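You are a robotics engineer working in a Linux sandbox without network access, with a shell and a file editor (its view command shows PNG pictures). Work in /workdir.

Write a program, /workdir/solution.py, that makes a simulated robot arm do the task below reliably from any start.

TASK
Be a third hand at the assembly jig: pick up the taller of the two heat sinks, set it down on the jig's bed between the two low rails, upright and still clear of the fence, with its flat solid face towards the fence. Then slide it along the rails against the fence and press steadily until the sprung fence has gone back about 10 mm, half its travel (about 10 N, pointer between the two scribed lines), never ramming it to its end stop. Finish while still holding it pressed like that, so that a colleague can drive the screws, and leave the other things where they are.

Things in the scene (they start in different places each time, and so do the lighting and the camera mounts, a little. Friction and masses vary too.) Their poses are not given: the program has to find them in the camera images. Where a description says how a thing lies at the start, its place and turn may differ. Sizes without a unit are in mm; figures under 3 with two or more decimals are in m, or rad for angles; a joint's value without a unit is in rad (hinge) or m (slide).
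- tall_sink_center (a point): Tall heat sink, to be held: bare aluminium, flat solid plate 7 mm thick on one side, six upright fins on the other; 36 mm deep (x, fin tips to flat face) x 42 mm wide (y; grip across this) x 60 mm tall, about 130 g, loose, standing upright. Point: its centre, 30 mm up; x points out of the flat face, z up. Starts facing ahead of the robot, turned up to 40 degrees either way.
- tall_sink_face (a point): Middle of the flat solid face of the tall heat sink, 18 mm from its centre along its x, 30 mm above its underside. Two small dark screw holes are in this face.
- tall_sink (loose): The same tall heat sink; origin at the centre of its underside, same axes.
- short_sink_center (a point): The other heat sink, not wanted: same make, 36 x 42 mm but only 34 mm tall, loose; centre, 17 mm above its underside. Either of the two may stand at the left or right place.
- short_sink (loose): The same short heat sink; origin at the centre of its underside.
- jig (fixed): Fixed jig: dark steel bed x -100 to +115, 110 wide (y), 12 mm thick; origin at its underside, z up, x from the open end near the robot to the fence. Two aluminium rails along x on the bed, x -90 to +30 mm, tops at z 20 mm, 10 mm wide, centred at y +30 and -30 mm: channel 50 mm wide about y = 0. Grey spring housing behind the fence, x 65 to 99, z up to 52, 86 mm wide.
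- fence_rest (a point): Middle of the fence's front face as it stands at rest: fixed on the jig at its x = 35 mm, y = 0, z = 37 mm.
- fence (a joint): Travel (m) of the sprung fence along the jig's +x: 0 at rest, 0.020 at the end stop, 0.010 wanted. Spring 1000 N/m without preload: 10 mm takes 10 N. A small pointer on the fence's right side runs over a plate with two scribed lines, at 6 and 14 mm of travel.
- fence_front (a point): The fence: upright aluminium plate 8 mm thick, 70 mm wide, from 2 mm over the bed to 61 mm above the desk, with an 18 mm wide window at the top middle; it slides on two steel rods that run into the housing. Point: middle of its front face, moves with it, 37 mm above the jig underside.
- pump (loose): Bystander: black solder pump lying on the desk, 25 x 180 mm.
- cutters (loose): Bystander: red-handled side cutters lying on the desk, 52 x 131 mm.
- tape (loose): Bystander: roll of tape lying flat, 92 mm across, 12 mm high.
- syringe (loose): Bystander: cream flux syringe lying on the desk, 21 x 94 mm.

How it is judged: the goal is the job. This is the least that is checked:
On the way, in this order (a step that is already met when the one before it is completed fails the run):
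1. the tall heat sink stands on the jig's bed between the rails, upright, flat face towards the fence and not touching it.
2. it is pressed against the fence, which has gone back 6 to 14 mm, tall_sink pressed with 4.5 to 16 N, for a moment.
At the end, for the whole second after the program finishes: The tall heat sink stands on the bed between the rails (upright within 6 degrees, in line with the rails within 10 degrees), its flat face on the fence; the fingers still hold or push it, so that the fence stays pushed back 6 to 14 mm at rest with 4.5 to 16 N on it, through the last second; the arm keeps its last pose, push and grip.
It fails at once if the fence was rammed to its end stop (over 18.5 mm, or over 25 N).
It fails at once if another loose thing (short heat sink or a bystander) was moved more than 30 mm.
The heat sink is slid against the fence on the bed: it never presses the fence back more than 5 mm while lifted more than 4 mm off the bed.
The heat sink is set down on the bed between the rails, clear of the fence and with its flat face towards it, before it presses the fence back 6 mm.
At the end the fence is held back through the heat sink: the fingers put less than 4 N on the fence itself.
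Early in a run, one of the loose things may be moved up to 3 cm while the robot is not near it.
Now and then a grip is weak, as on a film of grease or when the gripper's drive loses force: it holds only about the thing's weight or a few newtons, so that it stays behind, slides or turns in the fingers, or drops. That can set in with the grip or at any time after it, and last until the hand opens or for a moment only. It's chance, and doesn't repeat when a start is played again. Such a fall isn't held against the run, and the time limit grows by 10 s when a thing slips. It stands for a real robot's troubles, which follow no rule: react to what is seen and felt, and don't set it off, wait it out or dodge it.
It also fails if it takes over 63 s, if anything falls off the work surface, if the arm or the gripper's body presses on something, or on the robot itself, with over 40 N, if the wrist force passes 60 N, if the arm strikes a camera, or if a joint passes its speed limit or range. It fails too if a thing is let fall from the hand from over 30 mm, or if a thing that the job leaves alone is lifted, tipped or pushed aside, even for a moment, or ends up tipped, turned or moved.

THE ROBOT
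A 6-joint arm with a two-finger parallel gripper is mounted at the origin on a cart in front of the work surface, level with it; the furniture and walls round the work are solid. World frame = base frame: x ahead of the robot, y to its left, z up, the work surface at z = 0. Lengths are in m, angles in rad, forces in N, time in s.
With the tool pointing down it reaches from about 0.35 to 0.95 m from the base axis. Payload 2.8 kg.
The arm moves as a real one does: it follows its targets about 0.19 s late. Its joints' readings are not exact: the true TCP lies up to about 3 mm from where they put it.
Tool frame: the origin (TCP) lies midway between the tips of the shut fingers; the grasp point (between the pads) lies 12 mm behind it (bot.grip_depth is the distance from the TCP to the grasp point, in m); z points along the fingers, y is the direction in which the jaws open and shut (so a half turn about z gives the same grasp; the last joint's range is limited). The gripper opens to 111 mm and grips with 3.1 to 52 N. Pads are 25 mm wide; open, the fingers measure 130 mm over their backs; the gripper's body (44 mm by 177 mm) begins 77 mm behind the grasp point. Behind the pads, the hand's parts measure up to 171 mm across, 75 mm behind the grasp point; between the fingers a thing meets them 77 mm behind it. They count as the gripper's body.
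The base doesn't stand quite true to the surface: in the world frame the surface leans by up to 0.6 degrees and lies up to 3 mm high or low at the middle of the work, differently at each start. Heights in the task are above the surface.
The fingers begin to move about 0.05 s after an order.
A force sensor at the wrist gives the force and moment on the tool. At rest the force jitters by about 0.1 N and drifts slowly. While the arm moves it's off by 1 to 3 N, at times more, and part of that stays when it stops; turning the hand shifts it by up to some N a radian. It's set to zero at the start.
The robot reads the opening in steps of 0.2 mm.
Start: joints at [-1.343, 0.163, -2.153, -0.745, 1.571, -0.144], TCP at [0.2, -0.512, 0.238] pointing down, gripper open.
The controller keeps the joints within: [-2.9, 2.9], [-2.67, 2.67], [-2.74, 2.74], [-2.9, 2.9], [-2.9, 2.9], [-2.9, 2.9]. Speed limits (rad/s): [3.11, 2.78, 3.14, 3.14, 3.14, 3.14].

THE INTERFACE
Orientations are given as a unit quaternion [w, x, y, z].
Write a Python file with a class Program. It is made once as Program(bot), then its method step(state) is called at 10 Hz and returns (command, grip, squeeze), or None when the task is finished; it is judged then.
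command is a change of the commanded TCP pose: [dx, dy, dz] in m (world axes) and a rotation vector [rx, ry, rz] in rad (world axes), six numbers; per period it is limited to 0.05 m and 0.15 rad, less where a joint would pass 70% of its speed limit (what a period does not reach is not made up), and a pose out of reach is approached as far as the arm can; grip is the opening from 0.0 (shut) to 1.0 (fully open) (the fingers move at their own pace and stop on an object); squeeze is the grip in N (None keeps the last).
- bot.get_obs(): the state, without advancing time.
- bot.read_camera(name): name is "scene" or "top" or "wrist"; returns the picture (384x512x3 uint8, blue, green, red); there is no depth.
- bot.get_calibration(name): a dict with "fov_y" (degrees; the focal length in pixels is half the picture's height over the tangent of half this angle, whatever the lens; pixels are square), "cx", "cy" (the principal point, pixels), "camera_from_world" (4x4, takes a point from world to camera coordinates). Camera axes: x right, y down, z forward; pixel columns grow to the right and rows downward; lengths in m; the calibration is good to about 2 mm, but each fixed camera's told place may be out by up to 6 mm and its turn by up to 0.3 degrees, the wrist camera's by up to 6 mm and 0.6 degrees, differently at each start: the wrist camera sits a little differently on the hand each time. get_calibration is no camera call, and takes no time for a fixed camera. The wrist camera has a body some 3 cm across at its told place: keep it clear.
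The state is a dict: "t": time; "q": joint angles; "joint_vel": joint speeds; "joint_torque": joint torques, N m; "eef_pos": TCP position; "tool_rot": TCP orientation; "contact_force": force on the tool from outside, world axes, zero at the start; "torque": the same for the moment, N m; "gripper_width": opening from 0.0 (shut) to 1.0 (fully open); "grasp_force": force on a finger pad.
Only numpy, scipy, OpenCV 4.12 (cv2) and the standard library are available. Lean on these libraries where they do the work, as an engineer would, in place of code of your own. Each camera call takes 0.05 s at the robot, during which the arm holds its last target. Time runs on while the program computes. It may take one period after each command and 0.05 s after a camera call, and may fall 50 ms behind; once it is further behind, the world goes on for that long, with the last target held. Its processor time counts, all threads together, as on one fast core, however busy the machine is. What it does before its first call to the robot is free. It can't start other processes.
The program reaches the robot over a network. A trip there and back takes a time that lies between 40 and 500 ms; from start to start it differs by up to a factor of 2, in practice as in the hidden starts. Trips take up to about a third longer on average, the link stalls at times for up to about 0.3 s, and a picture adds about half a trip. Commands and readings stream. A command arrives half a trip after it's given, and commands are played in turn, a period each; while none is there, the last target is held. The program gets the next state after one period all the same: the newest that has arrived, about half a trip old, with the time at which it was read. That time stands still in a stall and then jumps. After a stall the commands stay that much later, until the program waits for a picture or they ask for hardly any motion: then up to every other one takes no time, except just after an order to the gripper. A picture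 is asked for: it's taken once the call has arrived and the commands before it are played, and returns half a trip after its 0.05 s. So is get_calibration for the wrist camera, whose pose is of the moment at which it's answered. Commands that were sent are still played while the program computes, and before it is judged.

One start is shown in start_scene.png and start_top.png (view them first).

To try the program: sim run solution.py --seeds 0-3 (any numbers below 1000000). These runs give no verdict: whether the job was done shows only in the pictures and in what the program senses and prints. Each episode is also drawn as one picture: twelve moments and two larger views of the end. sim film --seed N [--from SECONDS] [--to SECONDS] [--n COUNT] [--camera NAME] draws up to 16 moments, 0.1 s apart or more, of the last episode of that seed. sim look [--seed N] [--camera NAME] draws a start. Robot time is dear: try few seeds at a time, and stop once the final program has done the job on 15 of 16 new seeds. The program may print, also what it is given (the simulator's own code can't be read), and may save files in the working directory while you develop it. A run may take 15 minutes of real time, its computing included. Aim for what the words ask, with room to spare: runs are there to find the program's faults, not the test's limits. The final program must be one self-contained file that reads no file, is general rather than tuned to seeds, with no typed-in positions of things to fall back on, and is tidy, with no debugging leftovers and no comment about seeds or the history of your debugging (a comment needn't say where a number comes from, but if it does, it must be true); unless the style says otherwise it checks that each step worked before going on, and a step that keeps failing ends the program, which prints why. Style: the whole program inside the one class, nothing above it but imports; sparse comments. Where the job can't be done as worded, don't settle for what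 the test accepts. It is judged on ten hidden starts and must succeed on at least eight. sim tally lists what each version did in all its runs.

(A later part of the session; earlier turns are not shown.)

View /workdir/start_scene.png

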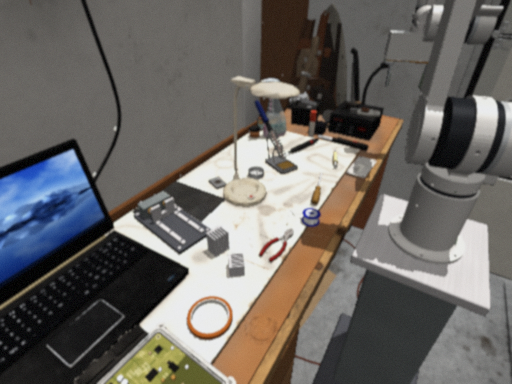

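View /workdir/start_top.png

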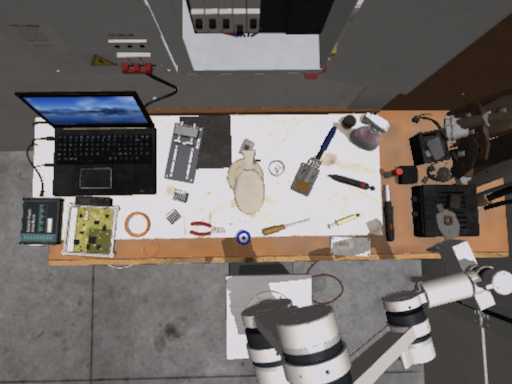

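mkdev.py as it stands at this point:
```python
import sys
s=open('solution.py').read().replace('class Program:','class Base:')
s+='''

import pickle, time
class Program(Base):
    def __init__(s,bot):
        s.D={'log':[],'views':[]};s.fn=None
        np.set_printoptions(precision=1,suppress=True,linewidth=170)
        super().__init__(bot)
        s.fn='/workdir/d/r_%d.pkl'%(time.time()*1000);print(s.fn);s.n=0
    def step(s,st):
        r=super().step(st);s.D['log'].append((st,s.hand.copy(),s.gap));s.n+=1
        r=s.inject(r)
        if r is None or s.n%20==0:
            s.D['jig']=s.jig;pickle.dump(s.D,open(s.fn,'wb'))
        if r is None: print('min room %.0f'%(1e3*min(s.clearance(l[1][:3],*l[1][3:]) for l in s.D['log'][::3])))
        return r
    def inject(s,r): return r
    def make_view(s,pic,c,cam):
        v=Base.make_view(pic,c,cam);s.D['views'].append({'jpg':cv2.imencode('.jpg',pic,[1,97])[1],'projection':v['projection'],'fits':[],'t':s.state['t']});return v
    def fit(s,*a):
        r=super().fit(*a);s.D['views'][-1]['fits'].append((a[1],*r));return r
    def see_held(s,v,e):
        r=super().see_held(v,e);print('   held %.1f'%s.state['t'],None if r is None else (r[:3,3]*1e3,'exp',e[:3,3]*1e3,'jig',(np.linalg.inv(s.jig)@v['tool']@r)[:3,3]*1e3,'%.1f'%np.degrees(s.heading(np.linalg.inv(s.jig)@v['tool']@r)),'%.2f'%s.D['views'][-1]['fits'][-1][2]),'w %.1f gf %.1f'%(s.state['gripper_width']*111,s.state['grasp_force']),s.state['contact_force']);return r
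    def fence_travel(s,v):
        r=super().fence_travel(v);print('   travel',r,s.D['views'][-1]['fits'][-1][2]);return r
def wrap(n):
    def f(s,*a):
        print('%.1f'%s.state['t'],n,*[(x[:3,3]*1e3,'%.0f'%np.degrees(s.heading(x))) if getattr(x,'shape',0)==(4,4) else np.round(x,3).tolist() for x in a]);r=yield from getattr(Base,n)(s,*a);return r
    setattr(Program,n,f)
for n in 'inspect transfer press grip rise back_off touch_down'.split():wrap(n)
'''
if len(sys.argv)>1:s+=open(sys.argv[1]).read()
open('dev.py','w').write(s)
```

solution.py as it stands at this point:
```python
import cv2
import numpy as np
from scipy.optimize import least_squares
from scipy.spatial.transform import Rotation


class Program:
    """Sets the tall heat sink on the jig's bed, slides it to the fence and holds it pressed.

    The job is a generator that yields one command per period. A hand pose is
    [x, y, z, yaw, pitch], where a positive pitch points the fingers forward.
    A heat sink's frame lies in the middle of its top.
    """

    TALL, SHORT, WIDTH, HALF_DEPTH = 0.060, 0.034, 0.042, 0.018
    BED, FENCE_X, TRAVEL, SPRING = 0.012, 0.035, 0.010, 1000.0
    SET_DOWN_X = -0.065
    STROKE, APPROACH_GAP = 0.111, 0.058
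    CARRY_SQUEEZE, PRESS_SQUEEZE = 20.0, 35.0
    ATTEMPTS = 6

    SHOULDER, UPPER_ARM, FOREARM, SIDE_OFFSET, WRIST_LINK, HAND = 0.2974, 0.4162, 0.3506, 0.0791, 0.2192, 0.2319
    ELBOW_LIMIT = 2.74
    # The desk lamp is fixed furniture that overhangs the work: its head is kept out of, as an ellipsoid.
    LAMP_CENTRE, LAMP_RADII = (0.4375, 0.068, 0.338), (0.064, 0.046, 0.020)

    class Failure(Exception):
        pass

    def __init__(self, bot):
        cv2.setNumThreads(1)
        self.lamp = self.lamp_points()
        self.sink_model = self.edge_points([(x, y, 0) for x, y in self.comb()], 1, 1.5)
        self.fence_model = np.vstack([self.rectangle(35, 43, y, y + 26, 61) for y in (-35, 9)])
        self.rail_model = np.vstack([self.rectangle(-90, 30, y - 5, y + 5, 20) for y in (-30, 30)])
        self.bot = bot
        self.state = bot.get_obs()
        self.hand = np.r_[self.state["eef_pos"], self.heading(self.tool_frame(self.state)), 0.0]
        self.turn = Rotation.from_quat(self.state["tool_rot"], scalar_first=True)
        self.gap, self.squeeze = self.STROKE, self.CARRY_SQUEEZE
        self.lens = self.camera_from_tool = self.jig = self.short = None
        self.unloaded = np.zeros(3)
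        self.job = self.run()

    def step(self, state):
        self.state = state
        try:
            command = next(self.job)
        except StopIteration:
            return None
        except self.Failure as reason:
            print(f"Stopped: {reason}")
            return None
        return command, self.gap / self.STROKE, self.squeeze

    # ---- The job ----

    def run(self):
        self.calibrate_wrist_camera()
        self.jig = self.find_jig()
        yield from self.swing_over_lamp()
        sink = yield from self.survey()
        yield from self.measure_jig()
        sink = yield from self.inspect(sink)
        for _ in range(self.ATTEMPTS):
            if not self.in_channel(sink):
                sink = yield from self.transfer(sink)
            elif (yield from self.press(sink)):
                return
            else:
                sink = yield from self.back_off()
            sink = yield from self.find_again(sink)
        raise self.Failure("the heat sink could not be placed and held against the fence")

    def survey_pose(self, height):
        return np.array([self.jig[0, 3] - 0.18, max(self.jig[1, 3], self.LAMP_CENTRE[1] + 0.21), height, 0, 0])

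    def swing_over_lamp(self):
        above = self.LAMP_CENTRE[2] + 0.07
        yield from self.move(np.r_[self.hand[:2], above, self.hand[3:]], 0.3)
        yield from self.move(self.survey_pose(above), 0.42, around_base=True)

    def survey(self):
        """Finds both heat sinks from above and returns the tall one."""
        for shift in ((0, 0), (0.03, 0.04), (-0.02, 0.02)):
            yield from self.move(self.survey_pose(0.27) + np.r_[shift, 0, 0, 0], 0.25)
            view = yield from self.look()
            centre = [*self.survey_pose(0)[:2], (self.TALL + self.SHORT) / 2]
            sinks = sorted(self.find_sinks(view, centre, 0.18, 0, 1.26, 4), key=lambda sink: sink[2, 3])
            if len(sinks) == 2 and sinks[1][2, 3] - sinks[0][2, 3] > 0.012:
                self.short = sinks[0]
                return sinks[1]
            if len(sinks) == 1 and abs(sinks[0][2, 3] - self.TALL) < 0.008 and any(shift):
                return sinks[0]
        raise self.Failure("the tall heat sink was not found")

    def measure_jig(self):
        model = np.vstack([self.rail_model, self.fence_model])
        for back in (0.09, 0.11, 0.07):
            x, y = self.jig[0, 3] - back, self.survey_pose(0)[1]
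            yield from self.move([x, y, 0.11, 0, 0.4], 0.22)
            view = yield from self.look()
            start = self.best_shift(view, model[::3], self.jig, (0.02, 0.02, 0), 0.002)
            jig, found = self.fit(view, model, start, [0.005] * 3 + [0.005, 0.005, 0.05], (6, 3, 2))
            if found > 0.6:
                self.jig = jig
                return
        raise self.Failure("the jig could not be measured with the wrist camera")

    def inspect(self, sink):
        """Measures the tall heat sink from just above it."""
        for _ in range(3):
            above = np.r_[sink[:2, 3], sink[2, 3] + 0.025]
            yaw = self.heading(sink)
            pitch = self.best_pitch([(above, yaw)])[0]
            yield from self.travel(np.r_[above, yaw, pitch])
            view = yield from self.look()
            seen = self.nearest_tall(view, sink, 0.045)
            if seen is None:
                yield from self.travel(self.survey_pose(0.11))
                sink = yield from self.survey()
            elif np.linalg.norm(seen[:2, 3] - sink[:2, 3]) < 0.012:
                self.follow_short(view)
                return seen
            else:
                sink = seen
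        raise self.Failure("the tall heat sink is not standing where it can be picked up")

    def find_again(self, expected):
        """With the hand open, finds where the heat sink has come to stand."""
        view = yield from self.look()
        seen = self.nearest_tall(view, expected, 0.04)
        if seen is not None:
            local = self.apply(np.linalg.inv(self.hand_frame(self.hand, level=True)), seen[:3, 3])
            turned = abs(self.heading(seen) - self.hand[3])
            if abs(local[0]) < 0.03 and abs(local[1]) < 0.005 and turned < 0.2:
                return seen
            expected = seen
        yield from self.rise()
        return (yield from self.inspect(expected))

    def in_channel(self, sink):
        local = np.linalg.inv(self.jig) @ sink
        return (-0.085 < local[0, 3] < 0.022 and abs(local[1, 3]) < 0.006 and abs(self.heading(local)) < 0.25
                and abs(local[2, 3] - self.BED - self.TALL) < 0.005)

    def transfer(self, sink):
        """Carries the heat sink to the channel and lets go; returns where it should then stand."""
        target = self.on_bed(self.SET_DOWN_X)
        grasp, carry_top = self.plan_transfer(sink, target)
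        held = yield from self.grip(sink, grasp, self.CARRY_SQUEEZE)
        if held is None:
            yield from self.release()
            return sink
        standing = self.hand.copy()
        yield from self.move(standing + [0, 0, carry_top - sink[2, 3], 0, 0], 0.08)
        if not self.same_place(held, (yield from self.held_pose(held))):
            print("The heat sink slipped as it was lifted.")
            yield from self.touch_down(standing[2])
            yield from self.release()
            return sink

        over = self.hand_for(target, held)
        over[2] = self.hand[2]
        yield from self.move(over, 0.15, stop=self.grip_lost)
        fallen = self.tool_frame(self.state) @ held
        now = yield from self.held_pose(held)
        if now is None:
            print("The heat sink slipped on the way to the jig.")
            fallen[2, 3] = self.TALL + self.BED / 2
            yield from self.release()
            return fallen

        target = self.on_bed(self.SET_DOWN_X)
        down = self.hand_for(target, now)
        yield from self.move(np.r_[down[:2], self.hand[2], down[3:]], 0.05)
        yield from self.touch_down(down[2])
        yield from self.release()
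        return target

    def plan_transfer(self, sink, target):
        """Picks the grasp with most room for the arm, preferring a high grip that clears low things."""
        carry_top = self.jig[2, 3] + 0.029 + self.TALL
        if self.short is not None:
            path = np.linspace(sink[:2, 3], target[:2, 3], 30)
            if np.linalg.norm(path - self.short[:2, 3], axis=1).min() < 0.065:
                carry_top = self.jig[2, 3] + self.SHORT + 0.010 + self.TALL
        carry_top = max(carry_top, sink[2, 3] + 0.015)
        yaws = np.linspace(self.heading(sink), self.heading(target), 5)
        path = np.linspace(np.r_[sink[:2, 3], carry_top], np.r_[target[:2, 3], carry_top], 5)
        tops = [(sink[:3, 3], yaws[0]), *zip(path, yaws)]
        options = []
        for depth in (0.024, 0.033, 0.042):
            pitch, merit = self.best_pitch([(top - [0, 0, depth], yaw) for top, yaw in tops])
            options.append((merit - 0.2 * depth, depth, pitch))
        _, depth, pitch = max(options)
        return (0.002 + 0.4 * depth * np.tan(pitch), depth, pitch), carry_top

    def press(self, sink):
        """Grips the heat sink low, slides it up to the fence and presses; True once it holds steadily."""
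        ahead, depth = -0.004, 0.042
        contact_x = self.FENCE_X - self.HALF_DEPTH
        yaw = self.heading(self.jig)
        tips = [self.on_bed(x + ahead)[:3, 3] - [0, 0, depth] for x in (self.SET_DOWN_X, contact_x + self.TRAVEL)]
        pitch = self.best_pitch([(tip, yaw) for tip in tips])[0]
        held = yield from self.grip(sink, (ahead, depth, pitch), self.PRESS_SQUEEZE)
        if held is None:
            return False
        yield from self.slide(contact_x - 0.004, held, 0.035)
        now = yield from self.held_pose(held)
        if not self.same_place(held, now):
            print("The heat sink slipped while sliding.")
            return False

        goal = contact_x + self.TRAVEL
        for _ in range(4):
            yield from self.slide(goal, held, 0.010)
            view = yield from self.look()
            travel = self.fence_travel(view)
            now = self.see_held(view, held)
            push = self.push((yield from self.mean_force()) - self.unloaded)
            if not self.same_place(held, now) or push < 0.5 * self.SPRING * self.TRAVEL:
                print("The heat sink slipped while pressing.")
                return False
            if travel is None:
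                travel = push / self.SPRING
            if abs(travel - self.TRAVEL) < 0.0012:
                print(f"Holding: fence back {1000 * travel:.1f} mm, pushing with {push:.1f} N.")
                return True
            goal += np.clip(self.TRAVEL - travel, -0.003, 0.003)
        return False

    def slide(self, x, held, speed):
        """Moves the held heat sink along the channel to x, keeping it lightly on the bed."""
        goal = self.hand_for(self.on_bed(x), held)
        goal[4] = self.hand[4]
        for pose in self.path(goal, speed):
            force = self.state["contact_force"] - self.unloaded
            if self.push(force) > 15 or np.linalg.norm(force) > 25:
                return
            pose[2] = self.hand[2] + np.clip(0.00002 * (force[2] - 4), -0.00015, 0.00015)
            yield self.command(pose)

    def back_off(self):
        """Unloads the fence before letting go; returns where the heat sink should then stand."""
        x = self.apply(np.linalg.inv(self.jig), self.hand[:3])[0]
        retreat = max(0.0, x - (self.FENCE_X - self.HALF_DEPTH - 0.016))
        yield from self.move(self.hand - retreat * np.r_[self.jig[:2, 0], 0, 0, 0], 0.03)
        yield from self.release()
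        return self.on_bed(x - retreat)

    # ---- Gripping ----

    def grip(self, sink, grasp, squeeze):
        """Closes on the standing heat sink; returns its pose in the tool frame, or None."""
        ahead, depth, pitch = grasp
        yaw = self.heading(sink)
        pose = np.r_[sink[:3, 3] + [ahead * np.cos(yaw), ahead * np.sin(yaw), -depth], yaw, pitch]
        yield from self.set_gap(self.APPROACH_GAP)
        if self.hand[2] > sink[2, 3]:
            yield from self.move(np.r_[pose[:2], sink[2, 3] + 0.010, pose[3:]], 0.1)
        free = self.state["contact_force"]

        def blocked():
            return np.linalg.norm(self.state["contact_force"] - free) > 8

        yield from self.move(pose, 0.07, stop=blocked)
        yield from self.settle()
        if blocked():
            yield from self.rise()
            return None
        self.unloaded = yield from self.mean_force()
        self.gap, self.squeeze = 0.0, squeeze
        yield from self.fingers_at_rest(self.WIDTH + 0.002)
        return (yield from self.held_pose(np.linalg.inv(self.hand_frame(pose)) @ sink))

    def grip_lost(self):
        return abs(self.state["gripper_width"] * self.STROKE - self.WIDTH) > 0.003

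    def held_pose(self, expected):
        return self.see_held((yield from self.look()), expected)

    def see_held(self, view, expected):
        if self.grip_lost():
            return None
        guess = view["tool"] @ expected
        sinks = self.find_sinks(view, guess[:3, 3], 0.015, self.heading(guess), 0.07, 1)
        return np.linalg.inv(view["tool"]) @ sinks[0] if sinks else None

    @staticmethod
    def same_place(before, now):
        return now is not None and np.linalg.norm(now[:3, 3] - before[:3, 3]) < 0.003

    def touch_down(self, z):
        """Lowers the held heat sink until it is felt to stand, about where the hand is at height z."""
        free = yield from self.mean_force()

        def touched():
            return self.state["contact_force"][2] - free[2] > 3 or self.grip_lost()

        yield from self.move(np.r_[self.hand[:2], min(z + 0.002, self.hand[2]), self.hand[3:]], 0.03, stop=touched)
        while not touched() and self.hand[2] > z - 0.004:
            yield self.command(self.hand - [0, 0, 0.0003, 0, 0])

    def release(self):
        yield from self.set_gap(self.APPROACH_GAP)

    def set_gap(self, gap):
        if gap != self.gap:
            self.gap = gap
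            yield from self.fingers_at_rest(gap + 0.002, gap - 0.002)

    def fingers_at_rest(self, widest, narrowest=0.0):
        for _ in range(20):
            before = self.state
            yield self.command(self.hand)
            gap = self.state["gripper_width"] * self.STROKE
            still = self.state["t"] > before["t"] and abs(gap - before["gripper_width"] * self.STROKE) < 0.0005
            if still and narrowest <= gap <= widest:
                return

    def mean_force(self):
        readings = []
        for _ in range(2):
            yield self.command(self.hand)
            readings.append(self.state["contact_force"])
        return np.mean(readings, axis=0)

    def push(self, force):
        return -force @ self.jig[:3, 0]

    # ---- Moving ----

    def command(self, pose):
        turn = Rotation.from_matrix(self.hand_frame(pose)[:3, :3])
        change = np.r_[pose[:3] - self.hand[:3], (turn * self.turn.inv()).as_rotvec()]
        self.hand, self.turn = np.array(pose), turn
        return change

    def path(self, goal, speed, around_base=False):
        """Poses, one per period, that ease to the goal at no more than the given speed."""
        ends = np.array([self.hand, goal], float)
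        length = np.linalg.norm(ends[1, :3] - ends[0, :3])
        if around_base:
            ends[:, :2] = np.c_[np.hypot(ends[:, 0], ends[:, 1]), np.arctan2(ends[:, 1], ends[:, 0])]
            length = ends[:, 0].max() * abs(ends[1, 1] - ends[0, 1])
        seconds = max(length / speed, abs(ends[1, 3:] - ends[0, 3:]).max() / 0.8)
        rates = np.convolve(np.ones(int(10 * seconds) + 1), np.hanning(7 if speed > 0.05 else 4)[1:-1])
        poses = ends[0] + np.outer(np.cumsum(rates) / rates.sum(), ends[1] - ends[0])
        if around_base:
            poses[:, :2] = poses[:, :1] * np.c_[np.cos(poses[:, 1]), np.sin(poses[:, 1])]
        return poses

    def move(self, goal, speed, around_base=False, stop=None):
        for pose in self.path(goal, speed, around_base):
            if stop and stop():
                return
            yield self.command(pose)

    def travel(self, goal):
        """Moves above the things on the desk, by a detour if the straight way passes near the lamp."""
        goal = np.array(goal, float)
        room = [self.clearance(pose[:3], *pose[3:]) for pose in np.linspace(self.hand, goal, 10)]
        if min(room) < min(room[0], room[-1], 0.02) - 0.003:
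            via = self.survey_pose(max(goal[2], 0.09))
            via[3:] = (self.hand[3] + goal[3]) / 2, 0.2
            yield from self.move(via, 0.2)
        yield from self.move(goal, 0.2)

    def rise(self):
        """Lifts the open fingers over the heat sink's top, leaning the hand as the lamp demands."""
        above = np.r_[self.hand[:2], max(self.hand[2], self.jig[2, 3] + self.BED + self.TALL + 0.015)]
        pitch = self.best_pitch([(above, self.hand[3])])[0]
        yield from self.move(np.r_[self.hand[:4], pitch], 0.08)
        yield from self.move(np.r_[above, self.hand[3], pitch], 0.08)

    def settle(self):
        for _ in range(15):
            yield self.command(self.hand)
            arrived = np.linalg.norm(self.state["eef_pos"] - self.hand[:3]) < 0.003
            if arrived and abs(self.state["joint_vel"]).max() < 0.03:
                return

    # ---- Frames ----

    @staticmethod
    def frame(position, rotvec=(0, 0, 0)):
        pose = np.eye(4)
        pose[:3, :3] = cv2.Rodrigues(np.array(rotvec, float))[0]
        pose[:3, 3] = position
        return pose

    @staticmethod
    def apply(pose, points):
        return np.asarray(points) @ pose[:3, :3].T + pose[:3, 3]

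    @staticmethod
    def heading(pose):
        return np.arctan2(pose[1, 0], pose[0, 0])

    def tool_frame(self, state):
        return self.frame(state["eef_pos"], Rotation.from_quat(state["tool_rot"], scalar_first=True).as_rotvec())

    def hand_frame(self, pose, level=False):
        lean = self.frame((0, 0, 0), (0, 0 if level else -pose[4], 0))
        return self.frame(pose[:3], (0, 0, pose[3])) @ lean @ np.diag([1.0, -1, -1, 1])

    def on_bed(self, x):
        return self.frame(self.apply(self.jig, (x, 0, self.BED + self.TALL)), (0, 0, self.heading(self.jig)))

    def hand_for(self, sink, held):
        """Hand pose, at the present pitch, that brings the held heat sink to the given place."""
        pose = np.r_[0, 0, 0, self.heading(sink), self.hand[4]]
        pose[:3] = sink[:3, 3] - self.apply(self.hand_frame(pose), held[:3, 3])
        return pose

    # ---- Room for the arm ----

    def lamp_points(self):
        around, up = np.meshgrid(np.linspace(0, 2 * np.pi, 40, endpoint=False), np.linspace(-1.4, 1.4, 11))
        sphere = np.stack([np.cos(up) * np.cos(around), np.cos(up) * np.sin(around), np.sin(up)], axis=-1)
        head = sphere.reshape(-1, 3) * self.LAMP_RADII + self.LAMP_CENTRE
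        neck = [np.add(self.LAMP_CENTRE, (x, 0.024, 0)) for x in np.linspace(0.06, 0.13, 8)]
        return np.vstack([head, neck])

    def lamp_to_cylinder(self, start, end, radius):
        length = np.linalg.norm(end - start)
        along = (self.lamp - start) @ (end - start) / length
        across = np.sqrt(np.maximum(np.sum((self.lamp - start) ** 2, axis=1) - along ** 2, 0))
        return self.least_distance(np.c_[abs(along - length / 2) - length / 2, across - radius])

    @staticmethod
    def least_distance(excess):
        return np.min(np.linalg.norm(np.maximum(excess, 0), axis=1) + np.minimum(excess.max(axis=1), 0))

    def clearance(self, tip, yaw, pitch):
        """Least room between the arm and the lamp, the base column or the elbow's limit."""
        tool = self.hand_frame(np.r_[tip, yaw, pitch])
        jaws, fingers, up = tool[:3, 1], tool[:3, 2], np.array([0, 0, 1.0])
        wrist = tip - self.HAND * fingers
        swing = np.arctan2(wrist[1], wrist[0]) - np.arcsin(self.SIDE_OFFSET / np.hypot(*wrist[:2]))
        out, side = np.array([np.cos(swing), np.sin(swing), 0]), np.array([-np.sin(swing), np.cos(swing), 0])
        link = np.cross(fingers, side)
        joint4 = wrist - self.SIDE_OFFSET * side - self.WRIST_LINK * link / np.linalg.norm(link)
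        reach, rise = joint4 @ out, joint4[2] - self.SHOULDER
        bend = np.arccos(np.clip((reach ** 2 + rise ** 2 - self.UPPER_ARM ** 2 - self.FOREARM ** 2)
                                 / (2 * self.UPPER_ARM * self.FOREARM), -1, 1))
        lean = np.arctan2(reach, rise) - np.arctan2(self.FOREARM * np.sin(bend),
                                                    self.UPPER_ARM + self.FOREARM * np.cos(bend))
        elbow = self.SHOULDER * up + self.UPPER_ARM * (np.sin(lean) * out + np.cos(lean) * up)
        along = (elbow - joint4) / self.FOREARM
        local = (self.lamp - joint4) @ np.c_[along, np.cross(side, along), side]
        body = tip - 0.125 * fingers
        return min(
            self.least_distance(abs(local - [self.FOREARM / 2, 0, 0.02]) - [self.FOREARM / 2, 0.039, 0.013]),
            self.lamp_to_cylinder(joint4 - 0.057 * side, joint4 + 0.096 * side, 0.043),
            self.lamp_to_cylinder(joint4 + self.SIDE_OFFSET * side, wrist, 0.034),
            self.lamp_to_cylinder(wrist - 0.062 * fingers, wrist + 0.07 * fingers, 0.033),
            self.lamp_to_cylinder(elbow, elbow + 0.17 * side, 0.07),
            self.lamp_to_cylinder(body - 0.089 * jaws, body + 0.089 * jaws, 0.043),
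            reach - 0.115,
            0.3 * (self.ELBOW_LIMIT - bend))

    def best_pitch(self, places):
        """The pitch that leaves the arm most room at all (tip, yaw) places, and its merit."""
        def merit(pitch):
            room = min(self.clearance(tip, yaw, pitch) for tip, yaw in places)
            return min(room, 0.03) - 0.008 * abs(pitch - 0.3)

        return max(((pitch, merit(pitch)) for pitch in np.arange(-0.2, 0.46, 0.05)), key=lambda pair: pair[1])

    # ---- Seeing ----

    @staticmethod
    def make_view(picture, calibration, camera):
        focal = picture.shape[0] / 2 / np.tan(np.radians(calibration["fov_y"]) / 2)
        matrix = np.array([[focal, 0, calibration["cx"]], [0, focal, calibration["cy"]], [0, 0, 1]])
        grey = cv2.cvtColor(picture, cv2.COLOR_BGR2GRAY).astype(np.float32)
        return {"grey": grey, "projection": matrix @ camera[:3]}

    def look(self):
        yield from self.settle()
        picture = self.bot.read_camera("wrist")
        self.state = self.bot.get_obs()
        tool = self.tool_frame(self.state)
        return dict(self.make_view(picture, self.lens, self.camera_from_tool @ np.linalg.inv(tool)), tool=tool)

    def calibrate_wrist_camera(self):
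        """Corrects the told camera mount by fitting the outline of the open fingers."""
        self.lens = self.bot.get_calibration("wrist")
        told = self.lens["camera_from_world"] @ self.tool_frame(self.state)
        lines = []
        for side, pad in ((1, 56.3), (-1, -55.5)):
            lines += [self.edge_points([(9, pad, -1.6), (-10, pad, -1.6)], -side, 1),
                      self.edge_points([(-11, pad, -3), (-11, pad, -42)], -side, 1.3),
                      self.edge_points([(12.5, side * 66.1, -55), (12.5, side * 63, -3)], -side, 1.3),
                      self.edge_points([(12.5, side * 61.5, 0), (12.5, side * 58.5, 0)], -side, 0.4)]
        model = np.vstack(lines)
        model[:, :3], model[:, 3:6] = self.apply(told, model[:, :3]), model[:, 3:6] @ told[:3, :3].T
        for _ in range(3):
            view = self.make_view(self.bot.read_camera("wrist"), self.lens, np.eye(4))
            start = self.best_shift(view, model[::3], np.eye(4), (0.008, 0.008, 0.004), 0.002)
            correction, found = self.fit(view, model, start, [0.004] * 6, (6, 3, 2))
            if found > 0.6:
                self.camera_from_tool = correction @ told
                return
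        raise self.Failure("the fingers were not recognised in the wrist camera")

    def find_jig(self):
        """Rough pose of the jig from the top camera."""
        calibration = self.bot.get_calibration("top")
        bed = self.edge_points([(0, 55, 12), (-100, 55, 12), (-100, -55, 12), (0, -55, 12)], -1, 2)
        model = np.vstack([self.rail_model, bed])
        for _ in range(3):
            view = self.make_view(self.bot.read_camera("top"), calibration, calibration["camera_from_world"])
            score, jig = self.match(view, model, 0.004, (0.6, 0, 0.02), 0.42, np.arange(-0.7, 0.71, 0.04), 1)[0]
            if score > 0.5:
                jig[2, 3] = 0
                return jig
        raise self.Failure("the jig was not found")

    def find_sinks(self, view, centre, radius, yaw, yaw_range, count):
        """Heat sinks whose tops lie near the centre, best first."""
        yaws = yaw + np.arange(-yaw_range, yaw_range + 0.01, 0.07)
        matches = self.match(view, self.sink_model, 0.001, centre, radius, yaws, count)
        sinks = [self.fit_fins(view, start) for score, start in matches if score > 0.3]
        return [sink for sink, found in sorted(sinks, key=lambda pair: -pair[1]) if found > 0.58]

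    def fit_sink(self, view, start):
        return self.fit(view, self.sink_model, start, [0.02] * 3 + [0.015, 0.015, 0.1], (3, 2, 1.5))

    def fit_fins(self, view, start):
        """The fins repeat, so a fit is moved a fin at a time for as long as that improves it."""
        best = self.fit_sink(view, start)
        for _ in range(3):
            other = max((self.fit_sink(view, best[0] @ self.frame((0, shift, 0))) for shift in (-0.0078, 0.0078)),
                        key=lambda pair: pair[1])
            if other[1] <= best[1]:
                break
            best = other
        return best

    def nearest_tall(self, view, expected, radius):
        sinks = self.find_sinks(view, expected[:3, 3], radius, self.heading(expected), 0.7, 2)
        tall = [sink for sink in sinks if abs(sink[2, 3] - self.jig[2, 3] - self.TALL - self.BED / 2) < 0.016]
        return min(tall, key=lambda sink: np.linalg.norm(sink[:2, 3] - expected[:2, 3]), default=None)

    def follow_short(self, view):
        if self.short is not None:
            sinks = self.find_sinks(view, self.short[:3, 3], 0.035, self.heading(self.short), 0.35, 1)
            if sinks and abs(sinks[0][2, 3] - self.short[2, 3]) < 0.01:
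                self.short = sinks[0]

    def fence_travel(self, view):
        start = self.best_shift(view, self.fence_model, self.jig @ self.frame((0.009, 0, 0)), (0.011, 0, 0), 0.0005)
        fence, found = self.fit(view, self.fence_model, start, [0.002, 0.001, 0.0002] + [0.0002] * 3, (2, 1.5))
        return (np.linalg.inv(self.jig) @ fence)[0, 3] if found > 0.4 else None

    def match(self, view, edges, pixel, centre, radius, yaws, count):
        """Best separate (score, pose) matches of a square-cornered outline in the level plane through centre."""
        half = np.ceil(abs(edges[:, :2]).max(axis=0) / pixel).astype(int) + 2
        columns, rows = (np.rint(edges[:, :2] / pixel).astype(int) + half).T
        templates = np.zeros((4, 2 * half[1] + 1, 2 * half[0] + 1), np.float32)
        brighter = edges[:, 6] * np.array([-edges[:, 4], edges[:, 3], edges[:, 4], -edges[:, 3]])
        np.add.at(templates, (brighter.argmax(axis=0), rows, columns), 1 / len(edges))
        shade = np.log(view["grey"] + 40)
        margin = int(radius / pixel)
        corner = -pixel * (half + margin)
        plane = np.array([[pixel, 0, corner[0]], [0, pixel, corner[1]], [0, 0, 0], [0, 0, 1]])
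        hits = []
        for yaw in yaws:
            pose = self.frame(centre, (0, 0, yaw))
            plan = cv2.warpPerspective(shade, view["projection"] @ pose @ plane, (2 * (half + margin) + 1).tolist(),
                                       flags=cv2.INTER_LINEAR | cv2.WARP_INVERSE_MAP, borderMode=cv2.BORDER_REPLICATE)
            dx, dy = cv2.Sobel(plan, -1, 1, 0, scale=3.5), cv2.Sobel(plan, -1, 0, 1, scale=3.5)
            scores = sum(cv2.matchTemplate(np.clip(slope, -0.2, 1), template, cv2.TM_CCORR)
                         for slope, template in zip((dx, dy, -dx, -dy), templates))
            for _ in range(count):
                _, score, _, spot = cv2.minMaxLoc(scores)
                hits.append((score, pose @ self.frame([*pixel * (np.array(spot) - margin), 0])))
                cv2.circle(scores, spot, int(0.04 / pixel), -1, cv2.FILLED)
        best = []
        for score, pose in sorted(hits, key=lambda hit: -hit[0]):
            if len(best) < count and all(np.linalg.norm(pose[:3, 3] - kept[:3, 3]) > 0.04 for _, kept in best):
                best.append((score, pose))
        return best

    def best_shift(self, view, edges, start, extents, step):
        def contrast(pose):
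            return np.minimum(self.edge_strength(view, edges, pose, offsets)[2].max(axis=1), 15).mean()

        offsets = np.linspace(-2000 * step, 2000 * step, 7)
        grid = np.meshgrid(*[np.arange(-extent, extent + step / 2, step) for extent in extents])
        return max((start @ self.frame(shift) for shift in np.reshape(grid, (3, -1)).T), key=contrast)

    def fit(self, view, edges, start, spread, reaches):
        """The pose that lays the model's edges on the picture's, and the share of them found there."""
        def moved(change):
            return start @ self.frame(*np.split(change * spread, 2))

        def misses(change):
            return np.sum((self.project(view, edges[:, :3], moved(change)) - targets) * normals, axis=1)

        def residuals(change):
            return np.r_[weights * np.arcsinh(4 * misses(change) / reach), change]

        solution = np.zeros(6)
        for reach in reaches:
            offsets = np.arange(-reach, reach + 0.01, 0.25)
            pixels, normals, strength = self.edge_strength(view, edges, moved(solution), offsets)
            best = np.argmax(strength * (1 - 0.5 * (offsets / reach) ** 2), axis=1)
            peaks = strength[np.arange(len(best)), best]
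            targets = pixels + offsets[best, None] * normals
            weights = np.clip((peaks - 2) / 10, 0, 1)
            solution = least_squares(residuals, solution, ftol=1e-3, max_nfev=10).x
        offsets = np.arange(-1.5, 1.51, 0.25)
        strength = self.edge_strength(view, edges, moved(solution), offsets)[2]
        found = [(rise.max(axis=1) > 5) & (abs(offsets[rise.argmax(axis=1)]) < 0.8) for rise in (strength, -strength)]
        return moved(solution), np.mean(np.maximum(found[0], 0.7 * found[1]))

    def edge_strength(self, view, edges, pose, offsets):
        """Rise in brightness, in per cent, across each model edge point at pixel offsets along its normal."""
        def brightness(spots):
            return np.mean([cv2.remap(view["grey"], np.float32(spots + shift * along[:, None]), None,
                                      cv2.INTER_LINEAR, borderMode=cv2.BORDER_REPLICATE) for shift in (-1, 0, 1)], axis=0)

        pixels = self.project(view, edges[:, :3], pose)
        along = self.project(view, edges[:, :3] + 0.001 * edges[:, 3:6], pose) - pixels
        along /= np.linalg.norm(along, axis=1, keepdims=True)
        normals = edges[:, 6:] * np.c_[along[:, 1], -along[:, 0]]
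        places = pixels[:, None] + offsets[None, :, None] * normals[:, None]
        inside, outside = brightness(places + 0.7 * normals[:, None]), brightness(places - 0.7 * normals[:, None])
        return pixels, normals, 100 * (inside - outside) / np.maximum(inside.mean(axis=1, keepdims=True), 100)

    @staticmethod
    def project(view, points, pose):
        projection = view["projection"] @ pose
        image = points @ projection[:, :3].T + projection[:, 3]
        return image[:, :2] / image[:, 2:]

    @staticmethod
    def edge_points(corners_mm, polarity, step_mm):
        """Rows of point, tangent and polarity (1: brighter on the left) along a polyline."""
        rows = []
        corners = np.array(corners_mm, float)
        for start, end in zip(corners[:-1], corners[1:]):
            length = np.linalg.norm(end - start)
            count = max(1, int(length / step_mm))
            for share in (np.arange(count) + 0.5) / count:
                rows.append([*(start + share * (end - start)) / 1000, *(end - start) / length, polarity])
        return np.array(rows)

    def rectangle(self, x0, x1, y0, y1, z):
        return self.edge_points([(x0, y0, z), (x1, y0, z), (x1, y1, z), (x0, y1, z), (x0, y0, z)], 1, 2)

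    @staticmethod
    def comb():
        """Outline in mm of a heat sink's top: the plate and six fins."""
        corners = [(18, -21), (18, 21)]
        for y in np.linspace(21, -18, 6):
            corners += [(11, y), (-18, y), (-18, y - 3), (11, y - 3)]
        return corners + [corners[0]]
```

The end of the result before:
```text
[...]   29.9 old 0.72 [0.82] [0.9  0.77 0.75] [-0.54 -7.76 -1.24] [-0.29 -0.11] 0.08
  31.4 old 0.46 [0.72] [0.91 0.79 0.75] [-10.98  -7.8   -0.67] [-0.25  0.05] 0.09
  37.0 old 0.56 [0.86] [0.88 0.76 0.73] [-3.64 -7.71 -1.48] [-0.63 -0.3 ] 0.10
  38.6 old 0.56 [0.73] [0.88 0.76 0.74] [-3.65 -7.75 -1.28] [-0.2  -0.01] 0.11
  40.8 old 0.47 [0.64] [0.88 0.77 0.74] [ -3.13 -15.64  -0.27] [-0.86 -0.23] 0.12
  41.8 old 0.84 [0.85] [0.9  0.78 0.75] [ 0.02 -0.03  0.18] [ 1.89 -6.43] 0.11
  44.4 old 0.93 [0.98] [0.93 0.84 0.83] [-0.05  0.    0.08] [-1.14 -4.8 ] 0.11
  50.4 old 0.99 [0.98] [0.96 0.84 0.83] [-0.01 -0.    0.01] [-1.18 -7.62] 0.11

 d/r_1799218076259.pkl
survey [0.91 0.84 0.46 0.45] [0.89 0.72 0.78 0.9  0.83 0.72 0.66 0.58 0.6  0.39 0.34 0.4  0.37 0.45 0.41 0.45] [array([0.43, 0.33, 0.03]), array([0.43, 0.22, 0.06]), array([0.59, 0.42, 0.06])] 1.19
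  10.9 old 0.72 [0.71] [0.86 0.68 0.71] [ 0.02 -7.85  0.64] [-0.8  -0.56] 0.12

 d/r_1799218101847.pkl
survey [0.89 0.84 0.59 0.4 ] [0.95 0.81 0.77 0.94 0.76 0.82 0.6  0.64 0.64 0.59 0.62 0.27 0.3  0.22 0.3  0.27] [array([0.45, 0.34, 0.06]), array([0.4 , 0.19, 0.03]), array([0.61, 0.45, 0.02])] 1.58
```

```bash
cd /workdir; python3 - <<'E'
s=open('solution.py').read()
def between(a,b,new):
    global s
    i=s.index(a);j=s.index(b,i);s=s[:i]+new+s[j:]
def rep(a,b):
    global s
    assert s.count(a)>=1,a
    s=s.replace(a,b)
rep("""                                       flags=cv2.INTER_LINEAR | cv2.WARP_INVERSE_MAP, borderMode=cv2.BORDER_REPLICATE)""","""                                       flags=cv2.INTER_LINEAR | cv2.WARP_INVERSE_MAP, borderValue=float(shade.mean()))""")
rep("cv2.INTER_LINEAR, borderMode=cv2.BORDER_REPLICATE) for shift","cv2.INTER_LINEAR, borderValue=np.nan) for shift")
rep("        return pixels, normals, 100 * (inside - outside) / np.maximum(inside.mean(axis=1, keepdims=True), 100)","        rise = 100 * (inside - outside) / np.maximum(inside.mean(axis=1, keepdims=True), 100)\n        return pixels, normals, np.nan_to_num(rise)")
between("    def survey(self)","    def measure_jig",'''    def survey(self):
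        """Finds both heat sinks from above, moving the hand's shadow if need be; returns the tall one."""
        tall = None
        for shift in ((0, 0), (0.055, 0.02), (0, 0.06)):
            yield from self.move(self.survey_pose(0.27) + np.r_[shift, 0, 0, 0], 0.25)
            view = yield from self.look()
            middle = self.jig[2, 3] + (self.TALL + self.SHORT) / 2
            sinks = self.find_sinks(view, [*self.survey_pose(0)[:2], middle], 0.18, 0, 1.26, 3)
            tall = next((sink for sink in sinks if sink[2, 3] > middle), tall)
            self.short = next((sink for sink in sinks if sink[2, 3] <= middle), self.short)
            if tall is not None and self.short is not None:
                break
        if tall is None:
            raise self.Failure("no upright tall heat sink was found")
        return tall

''')
between("    def inspect(self","    def find_again",'''    def inspect(self, sink):
        """Measures the tall heat sink from just above it, until two pictures agree."""
        shifts = [(0, 0), (0.035, 0.02)]
        for _ in range(6):
            above, yaw = sink[:3, 3] + [*shifts[0], 0.025], self.heading(sink)
            yield from self.travel(np.r_[above, yaw, self.best_pitch([(above, yaw)])[0]])
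            view = yield from self.look()
            seen = self.nearest_tall(view, sink)
            if seen is None:
                shifts = shifts[1:]
                if not shifts:
                    yield from self.travel(self.survey_pose(0.11))
                    sink, shifts = (yield from self.survey()), [(0, 0), (0, 0.04)]
            elif np.linalg.norm(seen[:2, 3] - sink[:2, 3]) < 0.005:
                self.follow_short(view)
                return seen
            else:
                sink = seen
        raise self.Failure("the tall heat sink could not be measured from close by")

''')
rep("self.nearest_tall(view, expected, 0.04)","self.nearest_tall(view, expected)")
rep("def nearest_tall(self, view, expected, radius):\n        sinks = self.find_sinks(view, expected[:3, 3], radius,","def nearest_tall(self, view, expected):\n        sinks = self.find_sinks(view, expected[:3, 3], 0.045,")
rep("self.hand_frame(self.hand, level=True)","self.frame(self.hand[:3], (0, 0, self.hand[3]))")
rep("def hand_frame(self, pose, level=False):","def hand_frame(self, pose):");rep("(0, 0 if level else -pose[4], 0)","(0, -pose[4], 0)")
between("    def in_channel","    def plan_transfer",'''    def in_channel(self, sink):
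        local = np.linalg.inv(self.jig) @ sink
        x, y, z = local[:3, 3]
        upright = local[2, 2] > np.cos(0.06) and abs(z - self.BED - self.TALL) < 0.003
        return upright and -0.085 < x < 0.022 and abs(y) < 0.005 and abs(self.heading(local)) < 0.25

    def transfer(self, sink):
        """Carries the heat sink to the channel and lets go; returns where it should then stand."""
        target = self.on_bed(self.SET_DOWN_X)
        grasp, carry_top = self.plan_transfer(sink, target)
        held = yield from self.grip(sink, grasp, self.CARRY_SQUEEZE)
        if held is None:
            yield from self.release()
            return sink
        yield from self.move(self.hand + [0, 0, carry_top - sink[2, 3], 0, 0], 0.08)
        now = yield from self.held_pose(held)
        # One that leant on the jig straightens in the fingers as it comes free.
        if not self.same_place(held, now, 0.003 if sink[2, 2] > np.cos(0.06) else 0.008):
            print("The heat sink slipped as it was lifted.")
            yield from self.put_down(held if now is None else now, sink[2, 3] + 0.010 * (now is None), sink[2, 3])
            return sink

        held, over = now, self.hand_for(target, now)
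        over[2] = self.hand[2]
        yield from self.move(over, 0.15, stop=lambda: self.grip_lost() or self.load() > 10)
        last_seen = self.tool_frame(self.state) @ held
        now = yield from self.held_pose(held)
        if now is None or not np.allclose(self.hand, over):
            print("The heat sink slipped on the way to the jig.")
            yield from self.put_down(held if now is None else now, target[2, 3] + 0.010, target[2, 3] - self.BED)
            return self.frame([*last_seen[:2, 3], target[2, 3] - self.BED / 2], (0, 0, self.heading(last_seen)))
        yield from self.put_down(now, target[2, 3], target[2, 3])
        return target

''')
between("    def press(self","    def back_off",'''    def press(self, sink):
        """Grips the heat sink low, slides it up to the fence and presses; True once it holds steadily."""
        ahead, depth = -0.004, 0.042
        contact_x = self.FENCE_X - self.HALF_DEPTH
        tips = [self.on_bed(x + ahead)[:3, 3] - [0, 0, depth] for x in (self.SET_DOWN_X, contact_x + self.TRAVEL)]
        pitch = self.best_pitch([(tip, self.heading(self.jig)) for tip in tips])[0]
        held = yield from self.grip(sink, (ahead, depth, pitch), self.PRESS_SQUEEZE)
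        if held is None or self.grip_lost():
            return False
        level = self.apply(np.linalg.inv(self.jig), self.state["eef_pos"])[2]
        if not (yield from self.slide(contact_x - 0.005, held, level, 0.035)):
            print("The heat sink jammed while sliding.")
            return False
        now = yield from self.held_pose(held)
        if not self.same_place(held, now, 0.003):
            print("The heat sink slipped while sliding.")
            return False
        held = now
        level += yield from self.seat()

        goal = contact_x + self.TRAVEL + 0.0007
        for _ in range(4):
            yield from self.slide(goal, held, level, 0.010)
            view = yield from self.look()
            travel, now = self.fence_travel(view), self.see_held(view, held)
            push = self.push((yield from self.mean_force()) - self.unloaded)
            if not self.same_place(held, now, 0.002) or push < 0.5 * self.SPRING * self.TRAVEL:
                print("The heat sink slipped while pressing.")
                return False
            if travel is None:
                travel = push / self.SPRING
            if abs(travel - self.TRAVEL) < 0.0012 and push > 0.75 * self.SPRING * travel:
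                print(f"Holding: fence back {1000 * travel:.1f} mm, pushing with {push:.1f} N.")
                return True
            goal += np.clip(self.TRAVEL - travel, -0.003, 0.003)
        return False

    def slide(self, x, held, level, speed):
        """Moves the held heat sink along the channel to x; False if it meets more than the spring's force.

        The fingertips keep their level over the jig. Friction in the joints shows in the downward
        force, so that force only trims the height a little.
        """
        goal = self.hand_for(self.on_bed(x), held)
        to_jig = np.linalg.inv(self.jig)
        trim = self.apply(to_jig, self.hand[:3])[2] - level
        for pose in self.path(goal, speed):
            force = self.state["contact_force"] - self.unloaded
            if self.push(force) - 0.3 * max(force[2], 0) > 14 or self.load() > 40:
                return False
            trim = np.clip(trim + 0.00002 * (force[2] - 4), -0.001, 0.0008)
            pose[2] += level + trim - self.apply(to_jig, pose[:3])[2]
            yield self.command(pose)
        return True

    def seat(self):
        """Lowers the hand until the bed is felt to carry the heat sink; returns the change in height."""
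        start = self.hand[2]
        while self.state["contact_force"][2] - self.unloaded[2] < 0.5 and self.hand[2] > start - 0.003:
            yield self.command(self.hand - [0, 0, 0.00015, 0, 0])
        return self.hand[2] - start

''')
between("    def grip(self","    def release",'''    def grip(self, sink, grasp, squeeze):
        """Closes on the standing heat sink; returns its pose in the tool frame, or None."""
        ahead, depth, pitch = grasp
        yaw = self.heading(sink)
        pose = np.r_[sink[:3, 3] + [ahead * np.cos(yaw), ahead * np.sin(yaw), -depth], yaw, pitch]
        yield from self.set_gap(self.APPROACH_GAP)
        if self.hand[2] > sink[2, 3]:
            yield from self.move(np.r_[pose[:2], sink[2, 3] + 0.013, pose[3:]], 0.1)
        self.unloaded = self.state["contact_force"]
        yield from self.move(pose, 0.06, stop=lambda: self.load() > 8)
        yield from self.settle()
        if self.load() > 8:
            print("The fingers met something on the way down.")
            yield from self.rise()
            return None
        self.unloaded = yield from self.mean_force()
        self.gap, self.squeeze = 0.0, squeeze
        yield from self.fingers_at_rest(self.WIDTH + 0.010)
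        if abs(self.opening() - self.WIDTH - 0.003) > 0.007:
            print("The fingers did not close on the heat sink.")
            return None
        held = np.linalg.inv(self.tool_frame(self.state)) @ self.frame(sink[:3, 3], (0, 0, yaw))
        held[1, 3] = 0
        return held

    def opening(self):
        return self.state["gripper_width"] * self.STROKE

    def grip_lost(self):
        return abs(self.opening() - self.WIDTH) > 0.003

    def load(self):
        return np.linalg.norm(self.state["contact_force"] - self.unloaded)

    def held_pose(self, expected):
        return self.see_held((yield from self.look()), expected)

    def see_held(self, view, expected):
        """The heat sink's pose in the tool frame; between the pads it can only slide or turn."""
        if self.grip_lost():
            return None
        lower = view["tool"] @ expected @ self.frame((0, 0, -0.008))
        sink, found = self.fit_sink(view, self.best_shift(view, self.sink_model[::2], lower, (0.012, 0, 0.012), 0.002))
        return np.linalg.inv(view["tool"]) @ sink if found > 0.5 else None

    @staticmethod
    def same_place(before, now, tolerance):
        return now is not None and np.linalg.norm(now[:3, 3] - before[:3, 3]) < tolerance

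    def put_down(self, held, highest, lowest):
        """Lowers the heat sink until it is felt to stand, its top between two heights, and lets go."""
        def touched():
            return self.state["contact_force"][2] - self.unloaded[2] > 2 or self.grip_lost()

        top = (self.hand_frame(self.hand) @ held)[2, 3]
        floor = max(self.hand[2] - (top - lowest) - 0.004, self.jig[2, 3] + 0.012)
        yield from self.move(self.hand - [0, 0, max(top - highest - 0.001, 0), 0, 0], 0.03, stop=touched)
        while not touched() and self.hand[2] > floor:
            yield self.command(self.hand - [0, 0, 0.0004 if highest == lowest else 0.0007, 0, 0])
        yield from self.release()

''')
between("    def fingers_at_rest","    def mean_force",'''    def fingers_at_rest(self, widest, narrowest=0.0):
        for _ in range(20):
            time, opening = self.state["t"], self.opening()
            yield self.command(self.hand)
            still = self.state["t"] > time and abs(self.opening() - opening) < 0.0005
            if still and narrowest <= opening <= widest:
                return

''')
rep("""            if arrived and abs(self.state["joint_vel"]).max() < 0.03:
                return
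""","""            if arrived and abs(self.state["joint_vel"]).max() < 0.03:
                return
        if np.linalg.norm(self.state["eef_pos"] - self.hand[:3]) > 0.008:
            # What the arm could not reach is not made up, so go on from where it is.
            self.hand[:3] = self.state["eef_pos"]
            self.turn = Rotation.from_quat(self.state["tool_rot"], scalar_first=True)
""")
open('solution.py','w').write(s)
E
sed -i 's/rise back_off touch_down/rise back_off put_down seat/' mkdev.py; python3 t4.py | grep survey | cut -c1-260;  python3 mkdev.py; sim run dev.py --seeds 2,3,5,7 | sed 's/array//g'
```

```text
survey [0.84 0.82 0.48 0.38] [0.91 0.73 0.8  0.93 0.76 0.79 0.43 0.39 0.36 0.29 0.29 0.25] [array([0.36, 0.15, 0.03]), array([0.45, 0.26, 0.06])] 1.38
survey [0.94 0.85 0.37 0.32] [0.95 0.8  0.77 0.95 0.77 0.77 0.27 0.25 0.33 0.3  0.29 0.23 0.2  0.17] [array([0.44, 0.18, 0.04]), array([0.41, 0.38, 0.06])] 1.80
survey [0.87 0.84 0.53 0.43] [0.79 0.64 0.66 0.93 0.74 0.83 0.49 0.46 0.45 0.34 0.29 0.32] [array([0.4 , 0.18, 0.03]), array([0.41, 0.4 , 0.06])] 1.85
survey [0.78 0.69 0.36 0.35] [0.83 0.69 0.79 0.8  0.67 0.64 0.27 0.27 0.3  0.26 0.36 0.37 0.31 0.27 0.2  0.31 0.27 0.22] [array([0.37, 0.17, 0.03]), array([0.46, 0.34, 0.05])] 1.96
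survey [0.95 0.85 0.53 0.36] [0.97 0.8  0.84 0.91 0.73 0.79 0.41 0.46 0.39 0.44 0.44 0.26 0.21 0.29 0.27 0.24] [array([0.38, 0.26, 0.06]), array([0.41, 0.17, 0.03])] 1.68
survey [0.91 0.79 0.52 0.39] [0.9  0.75 0.8  0.81 0.67 0.69 0.5  0.51 0.46 0.47 0.5  0.28 0.28 0.26] [array([0.37, 0.23, 0.06]), array([0.39, 0.38, 0.03])] 1.33
survey [0.91 0.84 0.45 0.42] [0.89 0.72 0.78 0.9  0.83 0.72 0.39 0.34 0.4  0.37 0.45 0.41 0.45 0.37 0.31 0.4  0.33 0.41 0.47 0.32] [array([0.43, 0.33, 0.03]), array([0.43, 0.22, 0.06])] 1.89
survey [0.89 0.84 0.4  0.36] [0.95 0.81 0.77 0.94 0.76 0.82 0.27 0.3  0.22 0.3  0.27 0.29 0.27 0.3  0.29 0.25] [array([0.45, 0.34, 0.06]), array([0.4 , 0.19, 0.03])] 1.63
seed 2: ran (30.23 s, 1.02 s of it while the program computed)
  peaks (forces smoothed over 0.04 s; joint_speed as a share of its limit): {'wrist_N': 19.06, 'joint_speed': 0.51}
  printed:
    /workdir/d/r_1799218704326.pkl
    8.7 inspect (([413.6, 404.1,  57. ]), '-51')
    11.2 transfer (([412.4, 403.6,  61.9]), '-50')
    11.2 grip (([412.4, 403.6,  61.9]), '-50') [0.005, 0.024, 0.3] 20.0
       held 16.4 (([  2. ,   0.2, -24.4]), 'exp', ([  1.9,   0. , -23.9]), 'jig', ([-167.2,   99.1,   87.3]), '-38.1', '0.82') w 42.0 gf 20.0 [ 0.3 -0.  -1.7]
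       held 18.7 (([  1.9,   0.2, -24. ]), 'exp', ([  2. ,   0.2, -24.4]), 'jig', ([-65.1,  -0.2,  88.8]), '0.3', '0.88') w 42.0 gf 20.0 [ 0.1  0.3 -1.1]
    18.7 put_down (([  1.9,   0.2, -24. ]), '-0') 0.074 0.074
    21.5 press (([491.8, 285.1,  74. ]), '-12')
    21.5 grip (([491.8, 285.1,  74. ]), '-12') [-0.004, 0.042, 0.3] 35.0
       held 26.3 (([ 15.8,   0.3, -37.9]), 'exp', ([ 15.8,   0. , -38.1]), 'jig', ([12.5, -0.7, 72.4]), '0.3', '0.96') w 41.8 gf 35.0 [-1.4  0.   5.3]
    26.3 seat
       travel 0.009554613297237557 0.7352941176470589
       held 28.5 (([ 15.8,   0.2, -37.9]), 'exp', ([ 15.8,   0.3, -37.9]), 'jig', ([26.4, -0.1, 72.5]), '0.2', '0.98') w 41.8 gf 35.0 [-13.6   0.3  12.2]
    Holding: fence back 9.6 mm, pushing with 14.0 N.
    min room 55
seed 3: ran (40.02 s, 1.19 s of it while the program computed)
  peaks (forces smoothed over 0.04 s; joint_speed as a share of its limit): {'wrist_N': 31.88, 'joint_speed': 0.47}
  printed:
    /workdir/d/r_1799218704918.pkl
    8.7 inspect (([460. , 336.9,  55.6]), '-20')
    10.4 transfer (([458.8, 337.4,  58.8]), '-20')
    10.4 grip (([458.8, 337.4,  58.8]), '-20') [0.005, 0.024, 0.3] 20.0
       held 15.5 (([ -0.2,   0.1, -20.2]), 'exp', ([  2. ,   0. , -23.9]), 'jig', ([-142.9,  104.9,   83.8]), '-21.4', '0.74') w 42.0 gf 20.0 [ 0.1 -0.3 -2.2]
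    The heat sink slipped as it was lifted.
    15.5 put_down (([ -0.2,   0.1, -20.2]), '0') 0.059 0.059
    18.4 transfer (([457.2, 337.6,  59.3]), '-20')
    18.4 grip (([457.2, 337.6,  59.3]), '-20') [0.005, 0.024, 0.3] 20.0
       held 21.5 (([  0.2,   0.1, -23.7]), 'exp', ([  0.4,   0. , -23.9]), 'jig', ([-145.1,  105.3,   87.2]), '-21.4', '0.71') w 42.0 gf 20.0 [ 0.2 -0.2 -2.3]
       held 23.6 (([  0.3,   0.1, -23.7]), 'exp', ([  0.2,   0.1, -23.7]), 'jig', ([-65.3,  -0.3,  88. ]), '0.1', '0.87') w 42.0 gf 20.0 [ 0.  -0.2 -2.2]
    23.6 put_down (([  0.3,   0.1, -23.7]), '-0') 0.071 0.071
    26.0 press (([539.5, 234.6,  71.5]), '2')
    26.0 grip (([539.5, 234.6,  71.5]), '2') [-0.004, 0.042, 0.45] 35.0
       held 32.2 (([ 21.9,   0.1, -35.6]), 'exp', ([ 21.7,   0. , -35.6]), 'jig', ([ 8.6,  3.6, 72.9]), '0.5', '0.91') w 41.8 gf 35.0 [-4.4 -0.5 19.9]
    32.2 seat
       travel 0.007158858351240083 0.45588235294117646
       held 35.8 (([ 21.7,   0.1, -35.5]), 'exp', ([ 21.9,   0.1, -35.6]), 'jig', ([23.7,  3.9, 72.9]), '0.5', '0.91') w 41.8 gf 35.0 [-13.5  -2.4  25.7]
       travel 0.009793620910443446 0.5882352941176471
       held 38.3 (([ 21.7,   0.1, -35.5]), 'exp', ([ 21.9,   0.1, -35.6]), 'jig', ([26.3,  4.4, 72.9]), '0.5', '0.90') w 41.8 gf 35.0 [-16.7  -1.4  26.7]
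    Holding: fence back 9.8 mm, pushing with 16.8 N.
    min room 17
seed 5: ran (31.65 s, 1.22 s of it while the program computed)
  peaks (forces smoothed over 0.04 s; joint_speed as a share of its limit): {'wrist_N': 17.71, 'joint_speed': 0.5}
  printed:
    /workdir/d/r_1799218704644.pkl
    9.3 inspect (([368. , 227.4,  58.6]), '-37')
    11.6 transfer (([367.6, 227.8,  61.2]), '-38')
    11.6 grip (([367.6, 227.8,  61.2]), '-38') [0.002, 0.024, 0.05] 20.0
       held 17.2 (([ -1.8,   0.1, -23.8]), 'exp', ([ -1.5,   0. , -23.6]), 'jig', ([-167.8,  -92. ,   88.3]), '-30.8', '0.90') w 42.0 gf 20.0 [ 0.1 -0.3 -1. ]
       held 19.5 (([ -1.8,   0. , -23.8]), 'exp', ([ -1.8,   0.1, -23.8]), 'jig', ([-65.1,  -0.4,  89. ]), '0.1', '0.89') w 42.0 gf 20.0 [ 0.2 -0.3 -1.2]
    19.5 put_down (([ -1.8,   0. , -23.8]), '-0') 0.074 0.074
    22.1 press (([480.5, 307.3,  73.6]), '-6')
    22.1 grip (([480.5, 307.3,  73.6]), '-6') [-0.004, 0.042, 0.3] 35.0
       held 27.7 (([ 15.9,   0.1, -38.8]), 'exp', ([ 16. ,   0. , -38.5]), 'jig', ([12.2, -0.5, 72.3]), '0.1', '0.98') w 41.8 gf 35.0 [-1.9 -0.4  5.4]
    27.7 seat
       travel 0.009674991602747762 0.8852941176470591
       held 29.9 (([ 15.8,   0.2, -38.8]), 'exp', ([ 15.9,   0.1, -38.8]), 'jig', ([26.4, -0.2, 72.2]), '0.1', '0.95') w 41.8 gf 34.9 [-13.7  -1.4  11.2]
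    Holding: fence back 9.7 mm, pushing with 13.4 N.
    min room 32
seed 7: ran (33.87 s, 1.45 s of it while the program computed)
  peaks (forces smoothed over 0.04 s; joint_speed as a share of its limit): {'wrist_N': 26.5, 'joint_speed': 0.47}
  printed:
    /workdir/d/r_1799218704698.pkl
    9.0 inspect (([447.5, 336.4,  58.7]), '24')
    10.8 transfer (([446.8, 336.8,  62.9]), '24')
    10.8 grip (([446.8, 336.8,  62.9]), '24') [0.005, 0.024, 0.3] 20.0
       held 16.2 (([  3. ,   0. , -24.6]), 'exp', ([  2.4,   0. , -23.8]), 'jig', ([-170. ,   81.1,   87.8]), '31.9', '0.85') w 42.0 gf 20.0 [-0.3  0.1 -1.4]
       held 18.2 (([  3. ,   0. , -24.7]), 'exp', ([  3. ,   0. , -24.6]), 'jig', ([-65.2,  -0.2,  89.5]), '-0.0', '0.91') w 42.0 gf 20.0 [-0.5  0.2 -1. ]
    18.2 put_down (([  3. ,   0. , -24.7]), '0') 0.076 0.076
    20.9 press (([540. , 241.2,  75.6]), '-9')
    20.9 grip (([540. , 241.2,  75.6]), '-9') [-0.004, 0.042, 0.45] 35.0
       held 26.2 (([ 21.7,   0.1, -35.9]), 'exp', ([ 21.6,   0. , -35.7]), 'jig', ([ 9.7,  1.4, 72.6]), '0.5', '0.97') w 41.8 gf 35.0 [-3.4  0.4 14.4]
    26.2 seat
       travel 0.007799114455223299 0.6147058823529411
       held 29.7 (([ 21.7,   0.2, -36. ]), 'exp', ([ 21.7,   0.1, -35.9]), 'jig', ([24.5,  1.9, 72.7]), '0.6', '0.95') w 41.8 gf 35.0 [-12.   -0.3  12.9]
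       travel 0.009790292822598357 0.6235294117647059
       held 32.1 (([ 21.6,   0.1, -35.9]), 'exp', ([ 21.7,   0.1, -35.9]), 'jig', ([26.5,  2.3, 72.6]), '0.7', '0.95') w 41.8 gf 34.9 [-13.7   0.9  12.4]
    Holding: fence back 9.8 mm, pushing with 14.1 N.
    min room 23
seed 2 drawn, picture: /workdir/pics/film_24_2.png
seed 3 drawn, picture: /workdir/pics/film_24_3.png
seed 5 drawn, picture: /workdir/pics/film_24_5.png
seed 7 drawn, picture: /workdir/pics/film_24_7.png
4 run
```

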